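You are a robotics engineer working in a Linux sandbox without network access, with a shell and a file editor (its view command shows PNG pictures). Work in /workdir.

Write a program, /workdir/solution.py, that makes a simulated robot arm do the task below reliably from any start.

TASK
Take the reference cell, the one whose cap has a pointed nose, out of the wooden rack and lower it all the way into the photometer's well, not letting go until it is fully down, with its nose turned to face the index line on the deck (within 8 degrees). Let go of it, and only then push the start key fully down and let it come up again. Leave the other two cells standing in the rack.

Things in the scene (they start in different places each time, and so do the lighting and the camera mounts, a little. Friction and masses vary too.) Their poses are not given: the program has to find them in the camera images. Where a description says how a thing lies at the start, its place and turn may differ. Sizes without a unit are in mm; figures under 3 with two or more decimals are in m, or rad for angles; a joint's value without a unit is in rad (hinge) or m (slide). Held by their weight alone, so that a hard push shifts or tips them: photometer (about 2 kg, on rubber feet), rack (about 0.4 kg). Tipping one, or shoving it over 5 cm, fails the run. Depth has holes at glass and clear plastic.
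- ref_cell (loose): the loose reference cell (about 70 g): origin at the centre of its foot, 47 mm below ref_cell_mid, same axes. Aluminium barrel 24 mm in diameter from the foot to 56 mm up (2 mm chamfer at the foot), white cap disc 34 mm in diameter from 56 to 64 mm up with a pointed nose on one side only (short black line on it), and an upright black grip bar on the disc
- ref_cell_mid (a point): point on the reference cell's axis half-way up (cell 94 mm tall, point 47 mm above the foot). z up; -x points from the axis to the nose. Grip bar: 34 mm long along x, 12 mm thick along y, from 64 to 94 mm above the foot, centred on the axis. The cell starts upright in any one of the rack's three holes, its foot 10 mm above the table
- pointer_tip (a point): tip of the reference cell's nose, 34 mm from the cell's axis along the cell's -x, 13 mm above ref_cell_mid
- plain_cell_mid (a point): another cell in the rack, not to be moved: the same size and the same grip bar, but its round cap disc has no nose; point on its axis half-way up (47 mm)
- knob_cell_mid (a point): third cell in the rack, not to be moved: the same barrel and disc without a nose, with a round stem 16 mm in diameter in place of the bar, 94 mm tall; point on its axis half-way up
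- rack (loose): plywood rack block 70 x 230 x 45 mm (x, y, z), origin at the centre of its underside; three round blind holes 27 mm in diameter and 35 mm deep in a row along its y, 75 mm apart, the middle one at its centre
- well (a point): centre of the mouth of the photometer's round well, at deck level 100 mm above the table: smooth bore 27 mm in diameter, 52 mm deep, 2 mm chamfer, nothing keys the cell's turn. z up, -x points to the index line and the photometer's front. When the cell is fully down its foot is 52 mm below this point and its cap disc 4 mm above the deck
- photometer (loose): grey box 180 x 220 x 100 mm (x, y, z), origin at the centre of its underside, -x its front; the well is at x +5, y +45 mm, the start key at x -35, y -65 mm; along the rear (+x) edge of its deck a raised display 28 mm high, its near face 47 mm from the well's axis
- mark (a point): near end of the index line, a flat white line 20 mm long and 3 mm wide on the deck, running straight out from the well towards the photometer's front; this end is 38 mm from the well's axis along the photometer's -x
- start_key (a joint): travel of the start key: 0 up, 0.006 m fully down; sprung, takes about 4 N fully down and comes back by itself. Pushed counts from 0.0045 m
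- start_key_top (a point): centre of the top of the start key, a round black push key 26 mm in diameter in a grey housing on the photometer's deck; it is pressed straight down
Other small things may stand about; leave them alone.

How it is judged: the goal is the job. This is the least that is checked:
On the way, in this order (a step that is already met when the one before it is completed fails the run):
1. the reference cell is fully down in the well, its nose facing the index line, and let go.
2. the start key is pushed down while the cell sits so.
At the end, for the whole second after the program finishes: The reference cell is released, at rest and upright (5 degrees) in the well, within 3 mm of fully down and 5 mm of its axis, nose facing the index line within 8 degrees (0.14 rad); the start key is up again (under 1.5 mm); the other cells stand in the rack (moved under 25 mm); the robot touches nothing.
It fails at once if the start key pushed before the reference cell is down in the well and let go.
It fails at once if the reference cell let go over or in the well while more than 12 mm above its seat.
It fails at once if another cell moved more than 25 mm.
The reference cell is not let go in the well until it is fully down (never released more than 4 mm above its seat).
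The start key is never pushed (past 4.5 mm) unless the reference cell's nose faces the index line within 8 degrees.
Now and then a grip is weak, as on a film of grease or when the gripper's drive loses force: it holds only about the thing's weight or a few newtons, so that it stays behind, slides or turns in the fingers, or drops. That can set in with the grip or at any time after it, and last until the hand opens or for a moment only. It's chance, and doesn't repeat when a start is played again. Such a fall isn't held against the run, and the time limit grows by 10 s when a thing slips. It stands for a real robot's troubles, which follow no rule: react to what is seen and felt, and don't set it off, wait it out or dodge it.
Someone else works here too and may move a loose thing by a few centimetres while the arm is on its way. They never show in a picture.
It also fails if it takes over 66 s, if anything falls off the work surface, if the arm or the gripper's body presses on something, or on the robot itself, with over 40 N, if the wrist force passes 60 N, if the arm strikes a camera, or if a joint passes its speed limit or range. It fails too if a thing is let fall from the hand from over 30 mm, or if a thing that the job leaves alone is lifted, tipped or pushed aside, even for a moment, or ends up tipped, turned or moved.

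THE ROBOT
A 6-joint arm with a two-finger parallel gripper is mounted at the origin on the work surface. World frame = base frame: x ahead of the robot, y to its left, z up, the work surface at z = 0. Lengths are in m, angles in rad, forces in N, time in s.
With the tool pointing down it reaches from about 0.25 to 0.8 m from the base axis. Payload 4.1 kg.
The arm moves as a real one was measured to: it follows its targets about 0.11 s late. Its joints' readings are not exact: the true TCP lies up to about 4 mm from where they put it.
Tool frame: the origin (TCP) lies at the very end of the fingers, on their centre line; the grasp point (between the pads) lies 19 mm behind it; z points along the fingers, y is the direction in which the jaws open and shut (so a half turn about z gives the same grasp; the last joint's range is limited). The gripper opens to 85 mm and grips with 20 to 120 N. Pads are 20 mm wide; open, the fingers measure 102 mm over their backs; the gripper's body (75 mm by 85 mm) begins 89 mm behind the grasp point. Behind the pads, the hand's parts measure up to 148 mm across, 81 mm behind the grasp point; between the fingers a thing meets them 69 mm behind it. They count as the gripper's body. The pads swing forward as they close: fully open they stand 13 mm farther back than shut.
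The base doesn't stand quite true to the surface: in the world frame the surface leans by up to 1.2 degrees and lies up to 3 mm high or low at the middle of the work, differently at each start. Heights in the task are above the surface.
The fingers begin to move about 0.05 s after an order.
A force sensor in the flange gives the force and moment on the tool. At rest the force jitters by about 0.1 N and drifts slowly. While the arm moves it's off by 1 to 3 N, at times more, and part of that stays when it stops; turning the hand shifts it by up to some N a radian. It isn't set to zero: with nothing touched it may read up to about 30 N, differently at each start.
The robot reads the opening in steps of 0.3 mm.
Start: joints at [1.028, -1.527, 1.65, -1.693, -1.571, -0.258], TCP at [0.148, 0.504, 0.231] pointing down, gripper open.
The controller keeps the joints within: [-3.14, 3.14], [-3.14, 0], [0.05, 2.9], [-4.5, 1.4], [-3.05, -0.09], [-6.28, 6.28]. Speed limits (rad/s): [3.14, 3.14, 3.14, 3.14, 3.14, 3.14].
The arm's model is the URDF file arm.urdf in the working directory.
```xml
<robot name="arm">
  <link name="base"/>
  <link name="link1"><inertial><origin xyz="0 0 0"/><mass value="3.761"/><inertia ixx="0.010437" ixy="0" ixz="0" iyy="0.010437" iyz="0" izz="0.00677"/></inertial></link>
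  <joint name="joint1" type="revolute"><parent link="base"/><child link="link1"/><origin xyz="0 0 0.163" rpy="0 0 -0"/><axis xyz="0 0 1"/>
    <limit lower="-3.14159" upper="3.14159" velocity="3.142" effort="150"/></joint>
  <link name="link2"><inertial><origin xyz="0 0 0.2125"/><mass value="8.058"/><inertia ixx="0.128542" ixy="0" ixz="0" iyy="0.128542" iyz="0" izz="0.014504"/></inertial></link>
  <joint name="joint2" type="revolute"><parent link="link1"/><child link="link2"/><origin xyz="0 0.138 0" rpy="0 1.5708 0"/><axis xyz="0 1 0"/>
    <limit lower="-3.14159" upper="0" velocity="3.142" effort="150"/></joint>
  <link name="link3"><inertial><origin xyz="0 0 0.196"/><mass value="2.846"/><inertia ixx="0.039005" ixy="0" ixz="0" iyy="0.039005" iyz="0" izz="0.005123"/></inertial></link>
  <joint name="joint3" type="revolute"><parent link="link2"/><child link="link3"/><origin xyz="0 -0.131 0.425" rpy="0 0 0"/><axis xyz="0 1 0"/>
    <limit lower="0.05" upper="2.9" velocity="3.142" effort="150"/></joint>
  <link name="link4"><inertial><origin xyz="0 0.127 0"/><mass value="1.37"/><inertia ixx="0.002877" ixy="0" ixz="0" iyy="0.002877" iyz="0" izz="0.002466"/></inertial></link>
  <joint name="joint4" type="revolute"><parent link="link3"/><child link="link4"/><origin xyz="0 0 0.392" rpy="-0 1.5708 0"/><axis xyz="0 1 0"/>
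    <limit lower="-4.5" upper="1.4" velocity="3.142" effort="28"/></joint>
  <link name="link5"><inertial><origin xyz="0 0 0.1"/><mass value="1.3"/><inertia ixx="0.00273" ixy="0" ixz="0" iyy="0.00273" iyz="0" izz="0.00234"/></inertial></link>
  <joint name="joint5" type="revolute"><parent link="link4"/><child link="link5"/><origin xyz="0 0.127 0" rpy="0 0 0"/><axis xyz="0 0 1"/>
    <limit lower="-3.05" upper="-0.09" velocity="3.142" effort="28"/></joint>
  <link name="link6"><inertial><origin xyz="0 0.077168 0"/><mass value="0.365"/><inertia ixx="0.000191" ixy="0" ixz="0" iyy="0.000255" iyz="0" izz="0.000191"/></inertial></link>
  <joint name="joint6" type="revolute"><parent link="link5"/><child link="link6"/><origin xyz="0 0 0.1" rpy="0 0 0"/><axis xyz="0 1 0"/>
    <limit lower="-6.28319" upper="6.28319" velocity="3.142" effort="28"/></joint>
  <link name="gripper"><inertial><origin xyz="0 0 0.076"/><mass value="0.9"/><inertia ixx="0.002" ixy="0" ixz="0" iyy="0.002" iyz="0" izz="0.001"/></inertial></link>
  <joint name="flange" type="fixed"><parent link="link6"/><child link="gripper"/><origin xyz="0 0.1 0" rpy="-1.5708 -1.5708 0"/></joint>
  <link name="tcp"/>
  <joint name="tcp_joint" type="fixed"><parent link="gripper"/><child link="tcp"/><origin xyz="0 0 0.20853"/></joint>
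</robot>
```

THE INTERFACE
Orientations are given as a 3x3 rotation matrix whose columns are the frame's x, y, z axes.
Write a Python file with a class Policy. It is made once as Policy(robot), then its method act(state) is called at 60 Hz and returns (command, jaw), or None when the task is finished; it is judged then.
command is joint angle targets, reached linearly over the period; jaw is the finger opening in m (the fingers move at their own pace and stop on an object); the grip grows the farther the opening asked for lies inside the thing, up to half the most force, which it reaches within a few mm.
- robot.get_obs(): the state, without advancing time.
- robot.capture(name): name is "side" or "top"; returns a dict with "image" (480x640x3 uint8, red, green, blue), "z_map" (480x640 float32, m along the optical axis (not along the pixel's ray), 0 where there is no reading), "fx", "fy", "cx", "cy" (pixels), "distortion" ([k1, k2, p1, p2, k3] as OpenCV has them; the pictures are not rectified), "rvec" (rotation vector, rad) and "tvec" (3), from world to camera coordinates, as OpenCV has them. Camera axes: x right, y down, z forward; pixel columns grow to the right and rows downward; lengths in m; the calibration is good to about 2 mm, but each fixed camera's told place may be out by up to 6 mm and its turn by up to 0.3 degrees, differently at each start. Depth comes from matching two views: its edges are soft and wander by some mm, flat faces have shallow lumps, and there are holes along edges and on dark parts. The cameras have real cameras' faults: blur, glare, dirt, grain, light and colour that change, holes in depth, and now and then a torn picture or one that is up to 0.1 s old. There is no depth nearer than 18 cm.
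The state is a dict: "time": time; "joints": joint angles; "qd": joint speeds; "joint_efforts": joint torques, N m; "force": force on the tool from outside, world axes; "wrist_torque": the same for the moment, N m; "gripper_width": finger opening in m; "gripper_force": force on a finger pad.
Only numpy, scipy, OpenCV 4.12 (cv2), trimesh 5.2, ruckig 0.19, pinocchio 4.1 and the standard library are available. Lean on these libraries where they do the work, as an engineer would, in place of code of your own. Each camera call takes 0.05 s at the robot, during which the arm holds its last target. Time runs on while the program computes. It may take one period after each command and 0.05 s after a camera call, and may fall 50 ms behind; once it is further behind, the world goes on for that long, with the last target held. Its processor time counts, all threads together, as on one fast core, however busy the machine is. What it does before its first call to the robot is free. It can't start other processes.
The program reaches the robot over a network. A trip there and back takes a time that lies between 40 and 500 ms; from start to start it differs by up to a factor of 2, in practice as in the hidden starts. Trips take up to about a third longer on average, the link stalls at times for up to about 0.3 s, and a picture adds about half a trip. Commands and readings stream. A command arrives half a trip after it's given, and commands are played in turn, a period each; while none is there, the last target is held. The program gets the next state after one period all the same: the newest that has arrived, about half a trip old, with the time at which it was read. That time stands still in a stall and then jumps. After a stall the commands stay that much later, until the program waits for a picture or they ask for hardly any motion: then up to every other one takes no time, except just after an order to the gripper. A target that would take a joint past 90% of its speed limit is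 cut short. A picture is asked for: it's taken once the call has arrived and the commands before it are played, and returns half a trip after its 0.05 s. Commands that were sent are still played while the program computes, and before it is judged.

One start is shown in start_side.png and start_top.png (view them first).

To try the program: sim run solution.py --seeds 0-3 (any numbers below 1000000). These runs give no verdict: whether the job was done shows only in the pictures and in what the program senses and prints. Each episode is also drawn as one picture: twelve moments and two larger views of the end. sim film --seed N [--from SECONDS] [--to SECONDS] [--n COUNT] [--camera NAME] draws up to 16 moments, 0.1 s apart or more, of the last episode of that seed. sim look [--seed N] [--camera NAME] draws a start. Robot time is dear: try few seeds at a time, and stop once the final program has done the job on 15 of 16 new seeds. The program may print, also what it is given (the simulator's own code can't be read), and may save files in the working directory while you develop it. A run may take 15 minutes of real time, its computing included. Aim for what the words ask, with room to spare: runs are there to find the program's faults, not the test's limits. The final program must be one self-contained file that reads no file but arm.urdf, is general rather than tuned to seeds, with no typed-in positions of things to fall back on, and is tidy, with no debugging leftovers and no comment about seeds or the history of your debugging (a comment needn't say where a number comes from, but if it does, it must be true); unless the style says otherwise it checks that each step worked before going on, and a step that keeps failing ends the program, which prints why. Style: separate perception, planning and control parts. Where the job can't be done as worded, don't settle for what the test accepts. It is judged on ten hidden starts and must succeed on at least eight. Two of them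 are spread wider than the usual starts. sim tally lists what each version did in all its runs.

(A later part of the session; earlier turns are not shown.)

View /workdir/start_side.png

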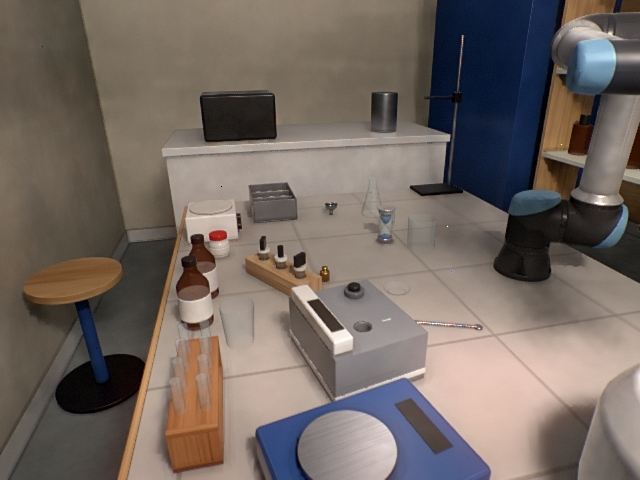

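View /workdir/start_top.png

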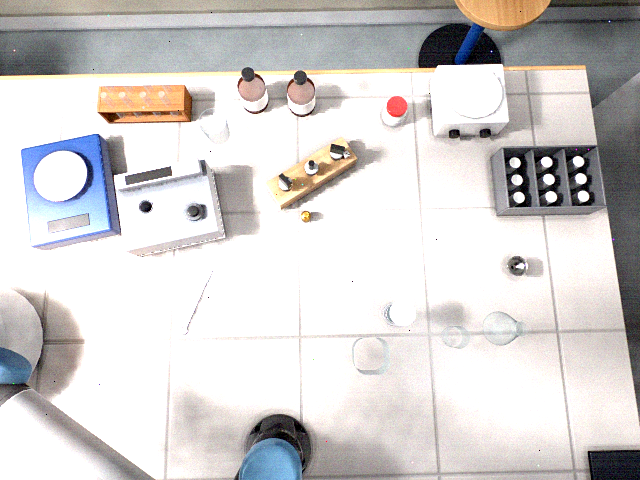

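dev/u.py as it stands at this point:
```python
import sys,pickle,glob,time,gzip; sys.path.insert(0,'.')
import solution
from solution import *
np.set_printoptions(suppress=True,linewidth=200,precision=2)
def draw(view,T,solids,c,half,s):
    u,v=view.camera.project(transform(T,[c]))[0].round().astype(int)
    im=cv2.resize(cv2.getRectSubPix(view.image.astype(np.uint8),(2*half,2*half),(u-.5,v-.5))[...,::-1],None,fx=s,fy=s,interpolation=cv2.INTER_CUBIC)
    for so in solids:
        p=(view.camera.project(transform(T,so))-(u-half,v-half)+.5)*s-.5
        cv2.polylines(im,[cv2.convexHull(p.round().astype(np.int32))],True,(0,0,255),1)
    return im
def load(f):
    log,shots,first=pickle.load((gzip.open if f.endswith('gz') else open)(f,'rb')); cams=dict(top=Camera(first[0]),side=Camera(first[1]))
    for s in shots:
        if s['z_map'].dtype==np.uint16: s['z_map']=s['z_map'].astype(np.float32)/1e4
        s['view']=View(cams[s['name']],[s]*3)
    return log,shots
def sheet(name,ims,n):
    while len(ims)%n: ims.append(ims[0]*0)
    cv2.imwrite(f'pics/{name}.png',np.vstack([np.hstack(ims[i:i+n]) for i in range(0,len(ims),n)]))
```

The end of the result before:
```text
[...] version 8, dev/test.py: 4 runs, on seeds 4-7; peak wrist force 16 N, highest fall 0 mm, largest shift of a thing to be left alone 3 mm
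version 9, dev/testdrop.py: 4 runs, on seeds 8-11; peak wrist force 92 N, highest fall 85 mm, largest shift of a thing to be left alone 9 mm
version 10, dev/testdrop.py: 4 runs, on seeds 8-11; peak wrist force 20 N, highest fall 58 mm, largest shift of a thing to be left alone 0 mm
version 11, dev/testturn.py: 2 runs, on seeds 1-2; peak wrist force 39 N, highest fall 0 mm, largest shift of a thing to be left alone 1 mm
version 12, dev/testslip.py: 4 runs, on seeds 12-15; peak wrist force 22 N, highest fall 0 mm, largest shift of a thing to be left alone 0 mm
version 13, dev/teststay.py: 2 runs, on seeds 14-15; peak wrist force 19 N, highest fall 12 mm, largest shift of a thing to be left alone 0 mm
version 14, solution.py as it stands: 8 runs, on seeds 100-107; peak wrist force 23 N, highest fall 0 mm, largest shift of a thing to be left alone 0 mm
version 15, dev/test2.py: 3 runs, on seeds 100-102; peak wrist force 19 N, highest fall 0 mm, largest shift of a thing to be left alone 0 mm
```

```bash
cd /workdir && cat -n solution.py | sed -n 286,365p
```

```bash
cd /workdir && cat -n solution.py | sed -n 606,930p
```

```bash
cd /workdir && cat -n solution.py | sed -n 930,1300p
```

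```text
   286	
   287	    def residual(self, placed):
   288	        layers = self.ground
   289	        for solid, shaded in zip(self.solids, self.shaded):
   290	            cover = coverage(self.camera, transform(placed, solid), self.pixels)[:, None]
   291	            layers = np.c_[layers * (1 - cover), cover * self.ground[:, :3 if shaded else 1]]
   292	        return self._unexplained(layers)
   293	
   294	    def explained(self, placed):
   295	        """The share of the patch's contrast that the solids account for."""
   296	        return (np.sum(self._unexplained(self.ground) ** 2) - np.sum(self.residual(placed) ** 2)) / self.spread ** 2
   297	
   298	
   299	def fit_patches(patches, place, scales, starts):
   300	    """Parameters of `place` (they give a pose) that best explain the patches, and the best one's share."""
   301	    scales = np.asarray(scales)
   302	
   303	    def residual(scaled):
   304	        placed = place(scaled * scales)
   305	        return np.concatenate([patch.residual(placed) / patch.spread for patch in patches])
   306	
   307	    start = min(starts, key=lambda values: np.sum(residual(values / scales) ** 2)) / scales
   308	    fit = least_squares(lambda step: residual(start + step - 1), np.ones(len(scales)),
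   309	                        diff_step=0.05, xtol=0.01, ftol=1e-4, max_nfev=15)
   310	    values = (start + fit.x - 1) * scales
   311	    return values, max(patch.explained(place(values)) for patch in patches)
   312	
   313	
   314	BARREL = ring(BARREL_RADIUS, (0.001, DISC_BOTTOM))
   315	DISC = ring(DISC_RADIUS, (DISC_BOTTOM, DISC_TOP))
   316	NOSE = np.array([(-NOSE_CENTRE + (NOSE_TIP - NOSE_CENTRE) * a, (NOSE_TIP - NOSE_CENTRE) * b, z)
   317	                 for a, b in ((-1, 0), (0, 1), (1, 0), (0, -1)) for z in (DISC_BOTTOM, DISC_TOP)])
   318	BAR = lattice((-BAR_LENGTH / 2, BAR_LENGTH / 2), (-BAR_THICKNESS / 2, BAR_THICKNESS / 2),
   319	              (DISC_TOP, CELL_HEIGHT))
   320	STEM = ring(0.008, (DISC_TOP, CELL_HEIGHT))
   321	BAR_TOP = BAR[BAR[:, 2] > DISC_TOP]
   322	
   323	
   324	def find_photometer(view, heights, near=None):
   325	    """Find the box in the heights, then fit its display window and index line in the colours."""
   326	    if near is None:
   327	        places, yaws = heights.places(0.09, 0.11, 3), span(np.pi, np.pi / 18)
   328	    else:
   329	        places = near[:2, 3] + lattice(span(0.06, 0.006), span(0.06, 0.006))
   330	        yaws = yaw_of(near) + span(0.3, 0.1)
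   331	    (x, y, yaw), share = heights.search(photometer_relief(), places, yaws, 0.015)
   332	    if share < 0.55:
   333	        raise Failure("the photometer was not found")
   334	
   335	    def place(values):
   336	        return pose(x, y, yaw=yaw) @ pose(values[0], values[1], yaw=values[2])
   337	
   338	    def patches(solids, values):
   339	        found = []
   340	        for solid in solids:
   341	            with suppress(Failure):     # the hand or the cell may hide it
   342	                found.append(Patch(view, [solid], place(values), hidden=view.points[..., 2] > solid[0, 2] + 0.008))
   343	        if not found:
   344	            raise Failure("the photometer's deck is hidden")
   345	        return found
   346	
   347	    line, window = lattice(*INDEX_LINE, (DECK,)), lattice(*DISPLAY_WINDOW, (DISPLAY_TOP,))
   348	    well = ring(WELL_RADIUS + 0.001, (DECK,), *WELL)
   349	    scales = (0.001, 0.001, 0.01)
   350	    values, _ = fit_patches(patches([window, well], np.zeros(3)), place, scales,
   351	                            lattice(span(0.004, 0.004), span(0.012, 0.004), span(0.05, 0.05)))
   352	    values, quality = fit_patches(patches([window, line], values), place, scales,
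   353	                                  values + lattice((0.0,), span(0.004, 0.002), (0.0,)))
   354	    if quality < 0.3:
   355	        raise Failure("the photometer's index line and display were not made out")
   356	    return place(values)
   357	
   358	
   359	def find_rack(heights):
   360	    (x, y, yaw), share = heights.search(rack_relief(), heights.places(0.03, 0.11, 3),
   361	                                        span(np.pi / 2, np.pi / 18), 0.015)
   362	    if share < 0.55:
   363	        raise Failure("the rack was not found")
   364	    return pose(x, y, yaw=yaw)
   365
```

```text
   606	
   607	# ----------------------------------------------------------------------------------------------
   608	# Planning
   609	# ----------------------------------------------------------------------------------------------
   610	POINT_DOWN = pose(roll=np.pi)
   611	GRIP_HEIGHT = DISC_TOP + 0.005          # of the finger tips above the cell's foot
   612	TRAVEL_HEIGHT = DISPLAY_TOP + GRIP_HEIGHT + 0.030
   613	JAW_OPEN = 0.036
   614	
   615	
   616	def raised(matrix, height):
   617	    return pose(z=height) @ matrix
   618	
   619	
   620	def at_height(matrix, height):
   621	    return raised(matrix, height - matrix[2, 3])
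   622	
   623	
   624	class Kinematics:
   625	    def __init__(self):
   626	        self.model = pin.buildModelFromUrdf("arm.urdf")
   627	        self.data = self.model.createData()
   628	        self.tcp = self.model.getFrameId("tcp")
   629	
   630	    def forward(self, joints):
   631	        pin.framesForwardKinematics(self.model, self.data, np.asarray(joints, float))
   632	        return self.data.oMf[self.tcp].homogeneous.copy()
   633	
   634	    def inverse(self, target, joints):
   635	        """The joint angles for a tool pose, on the same branch as `joints`."""
   636	        joints = np.array(joints, float)
   637	        for _ in range(40):
   638	            now = self.forward(joints)
   639	            error = np.r_[target[:3, 3] - now[:3, 3], pin.log3(target[:3, :3] @ now[:3, :3].T)]
   640	            if np.abs(error).max() < 1e-6:
   641	                if (joints < self.model.lowerPositionLimit + 0.03).any() or (
   642	                        joints > self.model.upperPositionLimit - 0.03).any():
   643	                    break
   644	                return joints
   645	            jacobian = pin.computeFrameJacobian(self.model, self.data, joints, self.tcp, pin.LOCAL_WORLD_ALIGNED)
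   646	            step = np.linalg.solve(jacobian, error)
   647	            joints += step * min(1.0, 0.4 / np.abs(step).max())
   648	        raise Failure("a pose is out of the arm's reach")
   649	
   650	    def cap(self, joints):
   651	        self.forward(joints)
   652	        return transform(self.data.oMi[5].homogeneous, CAP_CENTRE)
   653	
   654	    def skeleton(self, joints):
   655	        """Ten points along each of: upper arm, elbow, forearm, the two wrist links, the hand."""
   656	        tool = self.forward(joints)
   657	        frames = [self.data.oMi[index].homogeneous for index in range(2, 7)]
   658	        corners = [frames[0][:3, 3], transform(frames[0], (0, 0, 0.425))]
   659	        corners += [frame[:3, 3] for frame in frames[1:]] + [tool[:3, 3]]
   660	        return [np.linspace(a, b, 10) for a, b in zip(corners, corners[1:])]
   661	
   662	
   663	class HandEye:
   664	    """Maps the top camera's bench frame to the frame of the arm's joint readings.
   665	
   666	    A small shift, turn and change of scale about the camera is fitted to sightings of the cap.
   667	    """
   668	
   669	    PRIOR = np.array([0.005] * 3 + [0.002] * 3 + [0.008])
   670	    NOISE = 0.001
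   671	
   672	    def __init__(self, camera):
   673	        self.bench = camera.bench_in_world
   674	        self.pivot = transform(self.bench, camera.position)
   675	        self.correction = np.eye(4)
   676	        self.rows, self.gaps = [], []
   677	
   678	    @property
   679	    def matched(self):
   680	        return bool(self.rows)
   681	
   682	    def add(self, seen_on_bench, by_joints):
   683	        seen = transform(self.bench, seen_on_bench)
   684	        arm = seen - self.pivot
   685	        self.rows.append(np.c_[np.eye(3), -pin.skew(arm), arm * (1, 1, 0)])
   686	        self.gaps.append(by_joints - seen)
   687	        design = np.vstack([np.vstack(self.rows) / self.NOISE, np.diag(1 / self.PRIOR)])
   688	        fit = np.linalg.lstsq(design, np.r_[np.hstack(self.gaps) / self.NOISE, np.zeros(7)], rcond=None)[0]
   689	        self.correction[:3, :3] = pin.exp3(fit[3:6]) * (1 + fit[6], 1 + fit[6], 1)
   690	        self.correction[:3, 3] = self.pivot + fit[:3] - self.correction[:3, :3] @ self.pivot
   691	
   692	    @staticmethod
   693	    def _rigid(matrix):
   694	        matrix[:3, :3] = Rotation.from_matrix(matrix[:3, :3]).as_matrix()
   695	        return matrix
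   696	
   697	    def to_arm(self, on_bench):
   698	        return self._rigid(self.correction @ self.bench @ on_bench)
   699	
   700	    def to_bench(self, by_joints):
   701	        return self._rigid(np.linalg.inv(self.correction @ self.bench) @ by_joints)
   702	
   703	
   704	def between(start, goal, share):
   705	    """The pose part of the way along the straight move between two poses."""
   706	    step = pose(*(start[:3, 3] + share * (goal[:3, 3] - start[:3, 3])))
   707	    step[:3, :3] = pin.exp3(share * pin.log3(goal[:3, :3] @ start[:3, :3].T)) @ start[:3, :3]
   708	    return step
   709	
   710	
   711	def path_length(start, goal):
   712	    """Length of a straight move, in which a turn by a radian counts as 0.25 m."""
   713	    turn = np.linalg.norm(pin.log3(goal[:3, :3] @ start[:3, :3].T))
   714	    return max(np.linalg.norm(goal[:3, 3] - start[:3, 3]), 0.25 * turn, 1e-6)
   715	
   716	
   717	def straight_path(start, goal, speed, acceleration):
   718	    """Tool poses, one a period, along a jerk-limited straight move."""
   719	    length = path_length(start, goal)
   720	    limits = ruckig.InputParameter(1)
   721	    limits.target_position = [length]
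   722	    limits.max_velocity, limits.max_acceleration, limits.max_jerk = [speed], [acceleration], [8 * acceleration]
   723	    profile = ruckig.Trajectory(1)
   724	    ruckig.Ruckig(1).calculate(limits, profile)
   725	    for tick in range(1, int(profile.duration / PERIOD) + 2):
   726	        yield between(start, goal, profile.at_time(min(tick * PERIOD, profile.duration))[0][0] / length)
   727	
   728	
   729	def nearest_half_turn(tool, present):
   730	    """Of the two equal grasps, the one that needs less turning from the present tool pose."""
   731	    return tool if tool[:3, 0] @ present[:3, 0] >= 0 else tool @ pose(yaw=np.pi)
   732	
   733	
   734	class RightingPlanner:
   735	    """Plans how to stand a lying cell up: grip its barrel aslant, swing the hand over, set it down."""
   736	
   737	    JAW = 0.044
   738	    BARREL_GRIP = 0.026                 # from the foot
   739	    HAND = np.vstack([                  # points on the fingers, knuckles and body, in the tool frame
   740	        lattice((-0.01, 0.01), (-0.031, -0.022, 0.022, 0.031), (-0.045, -0.03, -0.015)),
   741	        lattice(span(0.02, 0.02), span(0.06, 0.015), (-0.095, -0.075, -0.055)),
   742	        ring(0.046, np.arange(-0.23, -0.10, 0.02), count=12)])
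   743	
   744	    def __init__(self, kinematics, hand_eye, heights):
   745	        self.kinematics, self.hand_eye, self.obstacles = kinematics, hand_eye, heights.obstacles()
   746	
   747	    def plan(self, cell, photometer, joints):
   748	        """The tool poses at which to grip the cell and at which it stands."""
   749	        level = pointing(cell[:3, 3], cell[:3, 2])
   750	        stands = [pose(*spot, turn) for spot in self._free_spots(cell, photometer)
   751	                  for turn in yaw_of(level @ pose(pitch=-np.pi / 2)) + span(np.pi / 2, np.pi / 6)]
   752	        options = []
   753	        for lean, half_turn in lattice(np.radians((45, 55, 65, 75)), (0.0, np.pi)):
   754	            grip = pose(z=self.BARREL_GRIP, pitch=-lean) @ POINT_DOWN @ pose(z=0.006, yaw=half_turn)
   755	            grasp = level @ grip
   756	            at_grasp = self._reach(joints, grasp) if self._clear(grasp) else None
   757	            if at_grasp is None:
   758	                continue
   759	            effort = np.abs(at_grasp - joints).max() + 2 * lean
   760	            options += [(effort + 4 * path_length(level, stand) + 3 * np.linalg.norm((stand - level)[:3, 3]),
   761	                         at_grasp, grasp, stand @ grip)
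   762	                        for stand in stands if self._clear(stand @ grip, 0.01)]
   763	        for _, at_grasp, grasp, release in sorted(options, key=lambda option: option[0])[:150]:
   764	            if self._reach(at_grasp, release) is not None:
   765	                return grasp, release
   766	        raise Failure("there is no room to stand the cell up")
   767	
   768	    def _free_spots(self, cell, photometer):
   769	        """Level places on the deck or the bench with room for the cell and a hand from above."""
   770	        on_deck = transform(photometer, [(-0.06, -0.005, DECK), (0.0, -0.012, DECK)])
   771	        on_bench = cell[:3, 3] * (1, 1, 0) + lattice(span(0.18, 0.045), span(0.18, 0.045), (0.0,))
   772	        for spot in np.vstack([on_deck, on_bench]):
   773	            level = self.obstacles.at(*(spot + np.vstack([ring(0.01, (0,)), ring(0.022, (0,))]))[:, :2].T)
   774	            around = self.obstacles.at(*(spot + np.vstack([ring(0.04, (0,)), ring(0.06, (0,))]))[:, :2].T)
   775	            if np.abs(level - spot[2]).max() < 0.006 and around.max() < spot[2] + 0.05:
   776	                yield spot
   777	
   778	    def _clear(self, tool, margin=0.0):
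   779	        x, y, z = transform(tool, self.HAND).T
   780	        return bool((z > self.obstacles.at(x, y) + margin).all())
   781	
   782	    def _reach(self, joints, goal):
   783	        """Joints at a goal approached from above, or None if the arm cannot get there safely."""
   784	        start = at_height(self.hand_eye.to_bench(self.kinematics.forward(joints)), TRAVEL_HEIGHT)
   785	        path = [between(start, at_height(goal, TRAVEL_HEIGHT), share) for share in np.linspace(0, 1, 6)]
   786	        for tool in path + [goal]:
   787	            try:
   788	                joints = self.kinematics.inverse(self.hand_eye.to_arm(tool), joints)
   789	            except Failure:
   790	                return None
   791	            upper_arm, _, forearm, *wrist, hand = self.kinematics.skeleton(joints)
   792	            x, y, z = np.vstack([forearm, *wrist]).T
   793	            gap = np.linalg.norm(hand[:, None] - np.vstack([upper_arm, forearm]), axis=2).min()
   794	            if (gap < 0.115 or np.sin(-joints[4]) < 0.45 or not 0.5 < joints[2] < 2.6
   795	                    or (z < self.obstacles.at(x, y) + 0.08).any()):
   796	                return None
   797	        return joints
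   798	
   799	
   800	class MouthSearch:
   801	    """Belief about where the well lies, from the depths at which the cell's foot was stopped.
   802	
   803	    The two chamfers form a cone, so the foot goes the deeper the nearer it is to the axis.
   804	    """
   805	
   806	    CLEARANCE, CHAMFERS, STEP = WELL_RADIUS - BARREL_RADIUS, 0.003, 0.0005
   807	
   808	    def __init__(self):
   809	        self.axis = span(0.009, self.STEP)
   810	        self.places = lattice(self.axis, self.axis)
   811	        self.height_errors = span(0.006, self.STEP)
   812	        self.belief = np.outer(np.exp(-0.5 * (self.places ** 2).sum(1) / 0.002 ** 2),
   813	                               np.exp(-0.5 * (self.height_errors / 0.0015) ** 2) + 0.02)
   814	
   815	    def stopped_at(self, offset):
   816	        miss = np.linalg.norm(self.places - offset[:2], axis=1)
   817	        depth = np.clip(self.CLEARANCE + self.CHAMFERS - miss, 0.0, self.CHAMFERS)
   818	        surprise = (offset[2] + depth[:, None] - self.height_errors) / 0.0005
   819	        self.belief *= (np.exp(-0.5 * surprise ** 2) + 0.02) * np.where(miss > self.CLEARANCE, 1.0, 0.01)[:, None]
   820	
   821	    def best_guess(self):
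   822	        chance = self.belief.sum(1).reshape(len(self.axis), -1)
   823	        return self.places[np.argmax(cv2.GaussianBlur(chance, (0, 0), 0.001 / self.STEP))]
   824	
   825	
   826	# ----------------------------------------------------------------------------------------------
   827	# Control. The motions are generators that yield one (joints, jaw) command a period.
   828	# ----------------------------------------------------------------------------------------------
   829	PERIOD = 1 / 60
   830	LEVER = 0.28                            # from the force sensor to the held cell's foot
   831	STIFFNESS = 9000.0                      # N/m, a little under the arm's when pressing down
   832	JOINT_SPEED = 2.2                       # rad/s
   833	WEAK_GRIP = 15.0                        # N on a pad; a sound grip gives about 60
   834	GIVE = 0.0008                           # m/s of sideways yielding per N
   835	
   836	
   837	class Arm:
   838	    def __init__(self, kinematics, state):
   839	        self.kinematics = kinematics
   840	        self.state = state
   841	        self.joints = np.array(state["joints"], float)
   842	        self.target = kinematics.forward(self.joints)
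   843	        self.jaw = JAW_OPEN
   844	        self.forces = deque([np.r_[state["force"], state["wrist_torque"]]], maxlen=10)
   845	        self.zero = self.forces[0]
   846	
   847	    def sense(self, state):
   848	        if state["time"] > self.state["time"]:
   849	            self.forces.append(np.r_[state["force"], state["wrist_torque"]])
   850	        self.state = state
   851	
   852	    @property
   853	    def tool(self):
   854	        return self.kinematics.forward(self.state["joints"])
   855	
   856	    @property
   857	    def force(self):
   858	        """Force on a hand that points down. The moment gives its sideways part most cleanly."""
   859	        _, _, up, about_x, about_y, _ = np.mean(list(self.forces)[-2:], axis=0) - self.zero
   860	        return np.array([-about_y / LEVER, about_x / LEVER, up])
   861	
   862	    def tare(self):
   863	        self.zero = np.mean(self.forces, axis=0)
   864	
   865	    def command(self, target):
   866	        self.joints = self.kinematics.inverse(target, self.joints)
   867	        self.target = target
   868	        return self.joints, self.jaw
   869	
   870	    def wait(self, seconds):
   871	        """Hold still for some time, and until the readings have caught up with a stalled link."""
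   872	        for _ in range(3):
   873	            yield self.joints, self.jaw
   874	        until = self.state["time"] + seconds - 3 * PERIOD
   875	        ticks = round(seconds / PERIOD) - 3
   876	        while ticks > 0 or self.state["time"] < until:
   877	            ticks -= 1
   878	            yield self.joints, self.jaw
   879	
   880	    def settle(self):
   881	        until = self.state["time"] + 1.5
   882	        while self.state["time"] < until and (np.abs(self.state["joints"] - self.joints).max() > 0.0006
   883	                                              or np.abs(self.state["qd"]).max() > 0.01):
   884	            yield self.joints, self.jaw
   885	
   886	    def move(self, goal, speed=0.55, acceleration=1.4):
   887	        """Move straight, more slowly where a joint would turn too fast."""
   888	        joints = [self.joints]
   889	        for share in np.arange(1, 9) / 8:
   890	            joints.append(self.kinematics.inverse(between(self.target, goal, share), joints[-1]))
   891	        steepest = 8 * np.abs(np.diff(joints, axis=0)).max() / path_length(self.target, goal)
   892	        speed = min(speed, JOINT_SPEED / max(steepest, 1.0))
   893	        for step in straight_path(self.target, goal, speed, acceleration):
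   894	            yield self.command(step)
   895	
   896	    def set_jaw(self, opening):
   897	        """Open or close the fingers and wait until they have arrived or bear on something."""
   898	        self.jaw = opening
   899	        for _ in range(30):
   900	            width = self.state["gripper_width"]
   901	            yield from self.wait(0.07)
   902	            bearing = opening < width and self.state["gripper_force"] > 0.5
   903	            still = abs(self.state["gripper_width"] - width) < 0.0002
   904	            if still and (bearing or abs(width - opening) < 0.002):
   905	                return
   906	
   907	    def lower(self, distance, speed, limit, give=0.0):
   908	        """Go down until pushed back with `limit` N, giving way sideways at `give` m/s per N.
   909	
   910	        Returns the tool pose at which that happened, or None. The target never runs far ahead
   911	        of the readings, which bounds the force whatever the link's delay.
   912	        """
   913	        floor = self.target[2, 3] - distance
   914	        lead = 0.0003 + 0.2 * speed
   915	        deadline = self.state["time"] + 3 * distance / speed + 1.5
   916	        while self.tool[2, 3] > floor + 0.0005:
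   917	            force = self.force
   918	            if force[2] > limit:
   919	                stop = self.tool
   920	                yield self.command(stop)
   921	                return stop
   922	            if self.state["time"] > deadline:
   923	                raise Failure("the arm does not follow its targets")
   924	            size = np.linalg.norm(force[:2])
   925	            shift = give * PERIOD * force[:2] * np.clip(size - 0.5, 0.0, 3.0) / max(size, 1e-6)
   926	            lowest = max(floor - limit / STIFFNESS, self.tool[2, 3] - lead)
   927	            drop = np.clip(self.target[2, 3] - lowest, 0.0, speed * PERIOD)
   928	            yield self.command(pose(*shift, -drop) @ self.target)
   929	        return None
   930
```

```text
   930	
   931	
   932	# ----------------------------------------------------------------------------------------------
   933	# The task
   934	# ----------------------------------------------------------------------------------------------
   935	class Job:
   936	    """The steps of the job. Poses are in the top camera's bench frame unless named otherwise."""
   937	
   938	    ATTEMPTS = 5
   939	
   940	    def __init__(self, robot, kinematics, arm):
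   941	        self.robot, self.kinematics, self.arm = robot, kinematics, arm
   942	        self.home = arm.target          # in the arm's frame; clear of both cameras' views
   943	        self.cameras = {}
   944	        self.hand_eye = None
   945	        self.top = self.side = self.heights = None
   946	        self.photometer = self.photometer_from_side = self.rack = None
   947	        self.grip = None                # the tool's pose in the frame of the held cell
   948	        self.before_pick = None         # the top camera's points and the photometer's pose then
   949	
   950	    def run(self):
   951	        yield from self.persist(self.place_cell, "placing the cell")
   952	        yield from self.persist(self.press_key, "pushing the start key")
   953	
   954	    def persist(self, step, name):
   955	        for _ in range(self.ATTEMPTS):
   956	            try:
   957	                return (yield from step())
   958	            except Failure as failure:
   959	                self.report(f"{name}: {failure}")
   960	                yield from self.withdraw()
   961	        raise Failure(f"{name} failed {self.ATTEMPTS} times")
   962	
   963	    def report(self, news):
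   964	        print(f"{self.arm.state['time']:.1f} s: {news}")
   965	
   966	    # Looking
   967	
   968	    def look(self, name, pictures=3):
   969	        shots = [self.robot.capture(name) for _ in range(pictures)]
   970	        if name not in self.cameras:
   971	            self.cameras[name] = Camera(shots[0])
   972	        return View(self.cameras[name], shots)
   973	
   974	    def survey(self):
   975	        """Find the photometer in both cameras, with the arm out of their way."""
   976	        if self.hand_eye is not None:
   977	            yield from self.arm.move(self.home)
   978	            yield from self.arm.settle()
   979	        self.top, self.side = self.look("top"), self.look("side")
   980	        self.hand_eye = self.hand_eye or HandEye(self.top.camera)
   981	        self.heights = HeightMap(self.top.cloud())
   982	        self.photometer = find_photometer(self.top, self.heights)
   983	        self.photometer_from_side = find_photometer(self.side, HeightMap(self.side.cloud()), self.photometer)
   984	
   985	    def follow_photometer(self, side):
   986	        """Whether the photometer has been moved; if so, its pose is brought up to date."""
   987	        found = find_photometer(side, HeightMap(side.cloud()), self.photometer_from_side)
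   988	        motion = np.linalg.inv(self.photometer_from_side) @ found
   989	        if np.linalg.norm(motion[:3, 3]) < 0.003 and abs(yaw_of(motion)) < 0.03:
   990	            return False
   991	        self.report("the photometer has been moved")
   992	        self.photometer, self.photometer_from_side = self.photometer @ motion, found
   993	        return True
   994	
   995	    def seen_from_side(self, on_bench):
   996	        return self.photometer_from_side @ np.linalg.inv(self.photometer) @ on_bench
   997	
   998	    def sight_cap(self, top):
   999	        cap = self.kinematics.cap(self.arm.state["joints"])
  1000	        seen = find_wrist_cap(top, self.hand_eye.to_bench(pose(*cap))[:3, 3])
  1001	        if seen is not None:
  1002	            self.hand_eye.add(seen, cap)
  1003	
  1004	    def calibrate_near_well(self):
  1005	        """Show the wrist cap to the top camera as near above the well as it can be seen."""
  1006	        camera = self.cameras["top"]
  1007	        well = transform(self.photometer, (*WELL, TRAVEL_HEIGHT + CAP_BEHIND_TCP))
  1008	        while not camera.sees(well + ring(CAP_RADIUS + 0.03, (0.0,))):
  1009	            well[:2] += 0.05 * (camera.position[:2] - well[:2])
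  1010	        yield from self.go(pose(*well[:2], TRAVEL_HEIGHT, yaw_of(self.here)) @ POINT_DOWN)
  1011	        yield from self.arm.settle()
  1012	        self.sight_cap(self.look("top"))
  1013	
  1014	    def find_cell(self):
  1015	        """The reference cell's pose, and the pose and size of the thing to watch while reaching for it."""
  1016	        self.rack = find_rack(self.heights)
  1017	        holes = [transform(self.rack, (0, y, RACK_FLOOR)) for y in RACK_HOLES]
  1018	        if self.before_pick is None or all(standing_near(self.heights, hole) is not None for hole in holes):
  1019	            (runner_up, _), (evidence, cell) = sorted(
  1020	                (inspect_hole(self.top, self.heights, hole) for hole in holes), key=lambda item: item[0])[1:]
  1021	            if evidence < max(0.3, runner_up + 0.1):
  1022	                raise Failure("the reference cell was not made out in the rack")
  1023	            return cell, (self.rack, RACK_SIZE)
  1024	        return self.find_cell_out_of_rack(), (self.photometer, PHOTOMETER_SIZE)
  1025	
  1026	    def find_cell_out_of_rack(self):
  1027	        seat = self.photometer @ pose(*WELL, SEAT)
  1028	        on_bar = self.heights.at(*transform(seat, ring(0.004, (0.0,)))[:, :2].T)
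  1029	        if abs(on_bar.max() - SEAT - CELL_HEIGHT) < 0.007 or (on_bar == HeightMap.UNSEEN).all():
  1030	            return fit_lone_standing(self.top, seat)[0]
  1031	        cloud, photometer = self.before_pick
  1032	        local = transform(np.linalg.inv(photometer), cloud)
  1033	        on_photometer = (np.abs(local[:, :2]) < np.array(PHOTOMETER_SIZE[:2]) / 2 + 0.01).all(1)
  1034	        before = HeightMap(np.where(on_photometer[:, None], transform(self.photometer, local), cloud))
  1035	        return find_stray_cell(self.top, self.heights, before, np.linspace(self.rack[:2, 3], seat[:2, 3], 10))
  1036	
  1037	    # Moving
  1038	
  1039	    @property
  1040	    def here(self):
  1041	        return self.hand_eye.to_bench(self.arm.tool)
  1042	
  1043	    @property
  1044	    def holding(self):
  1045	        return self.grip is not None and self.arm.state["gripper_width"] > BAR_THICKNESS / 3
  1046	
  1047	    def go(self, goal, *limits):
  1048	        yield from self.arm.move(self.hand_eye.to_arm(goal), *limits)
  1049	
  1050	    def get_ready_to_feel(self):
  1051	        yield from self.arm.settle()
  1052	        yield from self.arm.wait(0.12)
  1053	        self.arm.tare()
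  1054	
  1055	    def withdraw(self):
  1056	        if not self.holding:
  1057	            self.grip = None
  1058	            yield from self.arm.set_jaw(max(JAW_OPEN, self.arm.jaw, self.arm.state["gripper_width"] + 0.01))
  1059	        if self.hand_eye is not None:
  1060	            yield from self.rise()
  1061	
  1062	    def rise(self):
  1063	        """Straight up to the travel height, gently at first."""
  1064	        start = self.hand_eye.to_bench(self.arm.target)
  1065	        if start[2, 3] < TRAVEL_HEIGHT - 0.06:
  1066	            yield from self.go(raised(start, 0.045), 0.1, 0.5)
  1067	        yield from self.go(at_height(start, TRAVEL_HEIGHT), 0.3, 1.0)
  1068	
  1069	    def take_hold(self):
  1070	        """Close the fingers, and once more if the grip feels weak."""
  1071	        opening = self.arm.jaw
  1072	        yield from self.arm.set_jaw(0.0)
  1073	        if self.arm.state["gripper_force"] < WEAK_GRIP:
  1074	            self.report("the grip feels weak")
  1075	            yield from self.arm.set_jaw(opening)
  1076	            yield from self.arm.set_jaw(0.0)
  1077	
  1078	    def check_hold(self):
  1079	        if not self.holding:
  1080	            raise Failure("the cell has slipped out of the fingers")
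  1081	
  1082	    # The steps
  1083	
  1084	    def place_cell(self):
  1085	        yield from self.survey()
  1086	        if not self.holding:
  1087	            cell, support = self.find_cell()
  1088	            if cell[2, 2] < 0.5:
  1089	                yield from self.stand_up(cell)
  1090	                yield from self.survey()
  1091	                cell, support = self.find_cell()
  1092	                if cell[2, 2] < 0.5:
  1093	                    raise Failure("the cell did not stay standing")
  1094	            if not self.hand_eye.matched:
  1095	                yield from self.calibrate_near_well()
  1096	            yield from self.pick(cell, support)
  1097	        yield from self.enter_well()
  1098	        yield from self.seat_and_release()
  1099	
  1100	    def stand_up(self, cell):
  1101	        planner = RightingPlanner(self.kinematics, self.hand_eye, self.heights)
  1102	        grasp, release = planner.plan(cell, self.photometer, self.arm.joints)
  1103	        self.arm.jaw = planner.JAW
  1104	        yield from self.go(at_height(grasp, TRAVEL_HEIGHT), 0.3)
  1105	        yield from self.go(raised(grasp, 0.024), 0.25)
  1106	        yield from self.get_ready_to_feel()
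  1107	        stop = yield from self.arm.lower(0.024, 0.014, 4.0)
  1108	        if stop is not None:
  1109	            if self.here[2, 3] > grasp[2, 3] + 0.008:
  1110	                raise Failure("the fingers met something beside the lying cell")
  1111	            yield from self.arm.move(raised(stop, 0.002))
  1112	        yield from self.take_hold()
  1113	        self.check_barrel_held()
  1114	        yield from self.go(at_height(grasp, TRAVEL_HEIGHT), 0.3, 0.8)
  1115	        yield from self.go(at_height(release, TRAVEL_HEIGHT), 0.25)
  1116	        yield from self.go(raised(release, 0.012), 0.25, 0.8)
  1117	        yield from self.get_ready_to_feel()
  1118	        self.check_barrel_held()
  1119	        yield from self.arm.lower(0.024, 0.01, 3.0)
  1120	        yield from self.arm.set_jaw(planner.JAW + 0.01)
  1121	        yield from self.go(self.here @ pose(z=-0.08), 0.2)
  1122	        upright = pose(*self.here[:2, 3], TRAVEL_HEIGHT + 0.02, yaw_of(self.here)) @ POINT_DOWN
  1123	        yield from self.go(at_height(self.here, upright[2, 3]))
  1124	        yield from self.go(upright, 0.3)
  1125	
  1126	    def check_barrel_held(self):
  1127	        if abs(self.arm.state["gripper_width"] - 2 * BARREL_RADIUS) > 0.007:
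  1128	            raise Failure("the barrel is not between the fingers")
  1129	
  1130	    def pick(self, cell, support):
  1131	        def check_unmoved():
  1132	            for name, before in (("top", self.top), ("side", self.side)):
  1133	                if all(has_moved(before, self.look(name, 1), *support, self.here) for _ in range(2)):
  1134	                    raise Failure("something has been moved near the cell")
  1135	
  1136	        grasp = nearest_half_turn(cell @ pose(z=GRIP_HEIGHT) @ POINT_DOWN, self.here)
  1137	        bar = CELL_HEIGHT - GRIP_HEIGHT
  1138	        self.arm.jaw = JAW_OPEN
  1139	        yield from self.go(at_height(grasp, TRAVEL_HEIGHT))
  1140	        yield from self.go(raised(grasp, bar + 0.02))
  1141	        yield from self.arm.settle()
  1142	        self.sight_cap(self.look("top"))
  1143	        if not self.hand_eye.matched:
  1144	            raise Failure("the wrist cap was not seen, so the camera is not matched to the arm")
  1145	        check_unmoved()
  1146	        yield from self.go(raised(grasp, bar + 0.004), 0.1, 0.8)
  1147	        yield from self.get_ready_to_feel()
  1148	        if (yield from self.arm.lower(bar + 0.004, 0.014, 4.0)) is not None:
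  1149	            raise Failure("the fingers met something on the way down")
  1150	        check_unmoved()
  1151	        yield from self.take_hold()
  1152	        if not BAR_THICKNESS / 2 < self.arm.state["gripper_width"] < BAR_THICKNESS + 0.002:
  1153	            raise Failure("the fingers did not close on the grip bar")
  1154	        self.grip = np.linalg.inv(cell) @ grasp
  1155	        self.before_pick = self.before_pick or (self.top.cloud(), self.photometer)
  1156	        yield from self.rise()
  1157	        self.check_hold()
  1158	
  1159	    def over_well(self, height, offset=(0.0, 0.0)):
  1160	        """The tool pose that holds the cell true to the well with its foot above the deck."""
  1161	        return self.photometer @ pose(*np.add(WELL, offset), DECK + height) @ self.grip
  1162	
  1163	    def foot_offset(self, tool):
  1164	        """Where a pose of the arm puts the cell's foot, from the centre of the well's mouth."""
  1165	        cell = self.hand_eye.to_bench(tool) @ np.linalg.inv(self.grip)
  1166	        return transform(np.linalg.inv(self.photometer), cell[:3, 3]) - (*WELL, DECK)
  1167	
  1168	    def line_up(self):
  1169	        """Hold the cell over the well and see from the side how it sits in the fingers."""
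  1170	        for _ in range(4):
  1171	            yield from self.go(self.over_well(TRAVEL_HEIGHT - GRIP_HEIGHT - DECK), 0.4, 1.0)
  1172	            yield from self.arm.settle()
  1173	            self.check_hold()
  1174	            side = self.look("side")
  1175	            if self.follow_photometer(side):
  1176	                continue
  1177	            tool = self.seen_from_side(self.here)
  1178	            expected = tool @ np.linalg.inv(self.grip)
  1179	            slip = np.linalg.inv(expected) @ measure_held_cell(side, self.side, expected, tool)
  1180	            if slip[0, 0] > np.cos(0.05) and np.linalg.norm(slip[:3, 3]) < 0.008:
  1181	                self.grip = pose(x=-transform(slip, (0, 0, DISC_BOTTOM / 2))[0], z=-slip[2, 3]) @ self.grip
  1182	                return
  1183	            self.report("the cell has shifted in the fingers")
  1184	            self.grip = np.linalg.inv(slip) @ self.grip
  1185	        raise Failure("the cell does not stay put over the well")
  1186	
  1187	    def enter_well(self):
  1188	        """Feel the way into the well's mouth, touch by touch."""
  1189	        yield from self.line_up()
  1190	        search = MouthSearch()
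  1191	        height = 0.005
  1192	        for touch in range(9):
  1193	            yield from self.go(self.over_well(height, search.best_guess()), 0.12, 0.6)
  1194	            yield from self.get_ready_to_feel()
  1195	            stop = yield from self.arm.lower(height + 0.012, 0.01, 6.0, GIVE)
  1196	            self.check_hold()
  1197	            if stop is None:
  1198	                return
  1199	            offset = self.foot_offset(stop)
  1200	            search.stopped_at(offset)
  1201	            height = max(offset[2] + 0.0025, 0.001)
  1202	            yield from self.go(self.over_well(height, offset[:2]), 0.05, 0.6)
  1203	            if touch % 4 == 0 and (self.follow_photometer(self.look("side")) or touch):
  1204	                yield from self.rise()
  1205	                yield from self.line_up()
  1206	                search, height = MouthSearch(), 0.005
  1207	        raise Failure("the cell does not go into the well")
  1208	
  1209	    def seat_and_release(self):
  1210	        to_go = self.foot_offset(self.arm.target)[2] + WELL_DEPTH
  1211	        yield from self.arm.lower(to_go - 0.005, 0.014, 8.0, GIVE)
  1212	        for limit in (6.0, 12.0):
  1213	            stop = yield from self.arm.lower(0.04, 0.006, limit, GIVE)
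  1214	            self.check_hold()
  1215	            yield from self.arm.settle()
  1216	            height, _ = measure_seated_cell(self.look("side"), self.photometer_from_side,
  1217	                                            self.seen_from_side(self.here))
  1218	            if stop is not None and height < 0.003:
  1219	                break
  1220	        else:
  1221	            raise Failure("the cell sticks above its seat")
  1222	        yield from self.arm.set_jaw(JAW_OPEN)
  1223	        self.grip = None
  1224	        yield from self.go(at_height(self.here, KEY_TOP + 0.04), 0.2, 1.0)
  1225	        self.arm.jaw = 0.0
  1226	        yield from self.go(self.over_key(0.04))
  1227	        yield from self.arm.settle()
  1228	        side = self.look("side")
  1229	        self.follow_photometer(side)
  1230	        height, turn = measure_seated_cell(side, self.photometer_from_side)
  1231	        if height > 0.003 or abs(turn) > 0.13:
  1232	            raise Failure("the released cell does not sit right")
  1233	        self.report(f"the cell is let go, seen {1000 * height:.1f} mm above its seat"
  1234	                    f" and {np.degrees(turn):.1f} degrees off the line")
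  1235	
  1236	    def over_key(self, height):
  1237	        return nearest_half_turn(self.photometer @ pose(*KEY, KEY_TOP + height) @ POINT_DOWN, self.here)
  1238	
  1239	    def press_key(self):
  1240	        self.arm.jaw = 0.0
  1241	        yield from self.go(self.over_key(0.04))
  1242	        yield from self.arm.set_jaw(0.0)
  1243	        if self.follow_photometer(self.look("side", 1)):
  1244	            yield from self.go(self.over_key(0.04))
  1245	        yield from self.go(self.over_key(0.004), 0.15, 0.8)
  1246	        yield from self.get_ready_to_feel()
  1247	        top = yield from self.arm.lower(0.009, 0.006, 1.0)
  1248	        bottom = yield from self.arm.lower(KEY_TRAVEL + 0.008, 0.007, 8.0)
  1249	        if top is None or bottom is None or top[2, 3] - bottom[2, 3] < KEY_TRAVEL - 0.0012:
  1250	            raise Failure("the key did not go down by its travel")
  1251	        yield from self.arm.wait(0.2)
  1252	        yield from self.arm.move(raised(top, 0.002), 0.05, 0.5)
  1253	        yield from self.get_ready_to_feel()
  1254	        again = yield from self.arm.lower(0.004, 0.006, 1.0)
  1255	        if again is None or top[2, 3] - again[2, 3] > 0.001:
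  1256	            raise Failure("the key did not come up again")
  1257	        self.report(f"the key went down {1000 * (top[2, 3] - bottom[2, 3]):.1f} mm and is up again")
  1258	        yield from self.go(self.over_key(0.05), 0.2, 1.0)
  1259	        yield from self.arm.settle()
  1260	
  1261	
  1262	class Policy:
  1263	    def __init__(self, robot):
  1264	        self.robot = robot
  1265	        self.kinematics = Kinematics()
  1266	        self.arm = self.steps = None
  1267	
  1268	    def act(self, state):
  1269	        if self.arm is None:
  1270	            self.arm = Arm(self.kinematics, state)
  1271	            self.steps = Job(self.robot, self.kinematics, self.arm).run()
  1272	        self.arm.sense(state)
  1273	        try:
  1274	            return next(self.steps, None)
  1275	        except Failure as failure:
  1276	            print(f"Giving up: {failure}")
  1277	            return None
```

```bash
cd /workdir && cat > dev/t21.py <<'E'
from u import *
ims=[]
_fp=solution.fit_patches
Q=[None]
def fp(*a):
    r=_fp(*a); Q[0]=r; return r
solution.fit_patches=fp
for f in sorted(glob.glob('data/r_2*.pkl')):
    try: log,shots=load(f)
    except Exception as e: print(f,e); continue
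    for s in shots:
        if s['by']=='seat_and_release' and s['name']=='side':
            tool=s['PS']@np.linalg.inv(s['P'])@s['here'] if s['grip'] is not None else None
            try: measure_seated_cell(s['view'],s['PS'],tool)
            except Failure as e: pass
            v,q=Q[0]
            fo=None
            if tool is not None:
                cell=s['here']@np.linalg.inv(s['grip']); fo=(transform(np.linalg.inv(s['P']),cell[:3,3])-(*WELL,DECK))*1e3
                ims.append(draw(s['view'],s['PS']@pose(*WELL,SEAT)@pose(x=v[0],z=v[1]),[NOSE,DISC,BAR],(0,0,.065),35,4))
            print(f[5:],tool is not None,v*(1e3,1e3,57.3),round(q,2),fo)
sheet('z',ims,6)
E
python dev/t21.py
```

```bash
cd /workdir && cat > dev/t22.py <<'E'
from u import *
import os
views=[]
for f in sorted(glob.glob('data/r_2*.pkl')):
    log,shots=load(f)
    for s in shots[:1]:
        if s['name']=='top': views.append((f,s['view']))
d=pickle.load(open('data/cap0.pkl','rb')); print(type(d), d.keys() if isinstance(d,dict) else [type(x) for x in d][:5])
if isinstance(d,dict):
    for k in d: print(k,type(d[k]))
E
python dev/t22.py; ls dev; grep -l "cap%d\|cap{" dev/*.py
```

```text
r_217687977.pkl True [  1.31  -0.23 -17.19] 0.55 [  1.02  -2.5  -52.22]
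r_217687977.pkl False [ 1.19 -0.87 -0.25] 0.8 None
r_217939216.pkl True [  1.18   0.26 -17.19] 0.41 [  1.15  -2.77 -50.79]
r_217939216.pkl False [ 1.3   0.87 -2.23] 0.79 None
r_217950613.pkl True [  2.46  -0.2  -17.19] 0.62 [  1.51  -3.39 -50.72]
r_217950613.pkl False [ 1.57 -0.46  1.21] 0.82 None
r_217952118.pkl True [  0.92  -0.01 -17.19] 0.47 [  0.79  -4.19 -51.28]
r_217952118.pkl False [ 0.97  0.38 -1.65] 0.82 None
r_217960460.pkl True [  1.6    1.21 -17.19] 0.43 [  0.72  -3.36 -50.46]
r_217960460.pkl True [  1.83   1.19 -17.19] 0.43 [  1.28  -3.23 -50.51]
r_217960460.pkl False [ 1.99  1.28 -2.99] 0.72 None
r_218966632.pkl True [  1.18  -0.57 -17.19] 0.71 [ -0.19  -2.89 -54.2 ]
r_218966632.pkl False [ 0.1  -0.27 -2.55] 0.85 None
r_218984205.pkl True [ -0.18  -0.43 -17.19] 0.58 [  0.85  -0.6  -52.83]
r_218986787.pkl True [  0.35  -0.05 -17.19] 0.73 [  0.67  -0.45 -52.37]
r_218986787.pkl False [ 1.29 -0.2  -1.23] 0.79 None
r_219868628.pkl True [ -0.68   0.27 -17.19] 0.7 [  0.28   0.37 -51.76]
r_219868628.pkl False [ 0.95  0.24 -3.13] 0.81 None
r_219869397.pkl True [  1.37  -0.66 -17.19] 0.71 [  0.72  -0.78 -52.96]
r_219869397.pkl False [ 0.63 -0.5  -1.15] 0.83 None
r_219869455.pkl True [  0.41   0.68 -17.19] 0.55 [  0.28  -0.87 -52.23]
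r_219869455.pkl False [0.31 1.27 3.67] 0.81 None
r_219889756.pkl True [  0.58  -0.24 -17.19] 0.46 [  1.15  -0.09 -57.97]
r_219889756.pkl False [ 1.1   0.12 -3.2 ] 0.86 None
r_220129634.pkl True [ -0.05   0.65 -17.19] 0.46 [  0.44  -0.79 -52.2 ]
r_220129634.pkl False [0.35 1.48 3.52] 0.8 None
r_220134380.pkl True [ -0.51   0.41 -17.19] 0.43 [  0.15   0.42 -52.58]
r_220134380.pkl False [ 0.5   0.47 -2.21] 0.8 None
r_221120875.pkl True [ -0.8    0.13 -17.19] 0.58 [ -0.05   0.12 -52.22]
r_221120875.pkl False [ 0.62  0.84 -1.07] 0.74 None
r_221135772.pkl True [  0.65   0.51 -17.19] 0.32 [  1.11   0.42 -51.62]
r_221135772.pkl True [  0.96   0.3  -17.19] 0.34 [  0.96   0.43 -51.93]
```

```text
<class 'list'> [<class 'dict'>, <class 'dict'>, <class 'dict'>, <class 'dict'>, <class 'dict'>]
base.py
cap.py
cloud.py
drop.py
ed.py
lg.py
perc.py
poses.py
slip.py
stay.py
sweep.py
t1.py
t10.py
t11.py
t12.py
t13.py
t14.py
t15.py
t16.py
t17.py
t18.py
t19.py
t2.py
t20.py
t21.py
t22.py
t3.py
t4.py
t5.py
t6.py
t7.py
t8.py
t9.py
task1.py
test.py
test2.py
testdrop.py
testslip.py
teststay.py
testturn.py
turn.py
u.py
v.py
v1.py
v3.py
wrap.py
dev/cap.py
dev/cloud.py
dev/t1.py
dev/t14.py
dev/t4.py
dev/t6.py
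dev/t8.py
dev/v.py
dev/v3.py
```

View /workdir/pics/z.png

```bash
cd /workdir && cat dev/cap.py dev/t14.py
```

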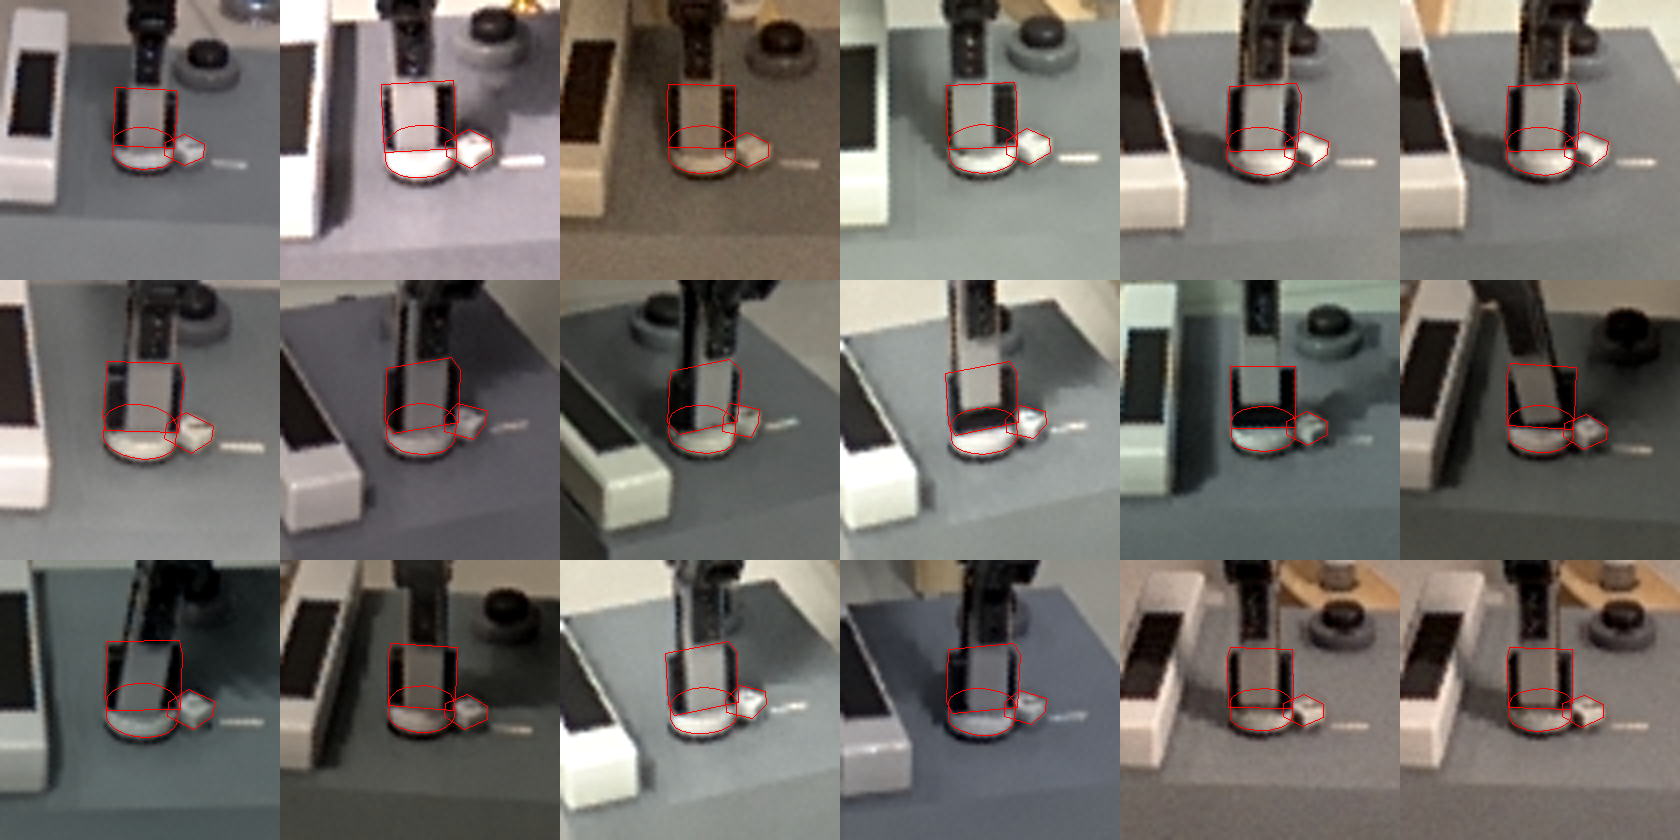

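```text
import pickle,time,os,glob
import numpy as np
class Policy:
    def __init__(s,robot):
        s.r=robot
    def act(s,st):
        pass
        out=[]
        for n in ['top','side']*3:
            c=s.r.capture(n); c['name']=n; out.append(c)
        k=len(glob.glob('/workdir/data/cap*.pkl'))
        pickle.dump(out,open('/workdir/data/cap%d.pkl'%k,'wb'))
        print(k, s.r.get_obs()["time"])
        return None
from u import *
_s=HeightMap.search; L=[]
def s_(*a): r=_s(*a); L.append(r); return r
HeightMap.search=s_
def one(v,near=None):
    t=time.process_time(); P=find_photometer(v,HeightMap(v.cloud()),near); (x,y,a),sh=L[-1]
    return P,np.r_[(P[:2,3]-(x,y))*1e3,np.degrees(wrap(yaw_of(P)-a)),sh,time.process_time()-t]
T=[];S=[];R=[]
for f in sorted(glob.glob('data/r_*.pkl')):
    for s in load(f)[1]:
        if s['by']=='survey' and s['name']=='top': P,r=one(s['view']); T.append(r); find_rack(HeightMap(s['view'].cloud())); R.append(L[-1][1])
        elif s['name']=='side' and s['by'] in('survey','line_up','seat_and_release','press_key'): S.append(one(s['view'],P)[1])
for k in range(8):
    cs=pickle.load(open(f'data/cap{k}.pkl','rb'))
    for i in (0,2,4): P,r=one(View(Camera(cs[0]),[cs[i]])); T.append(r); S.append(one(View(Camera(cs[1]),[cs[i+1]]),P)[1])
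for X in (T,S): print(len(X)); print(np.percentile(X,[0,5,50,95,100],axis=0))
print(min(R),max(R))
```

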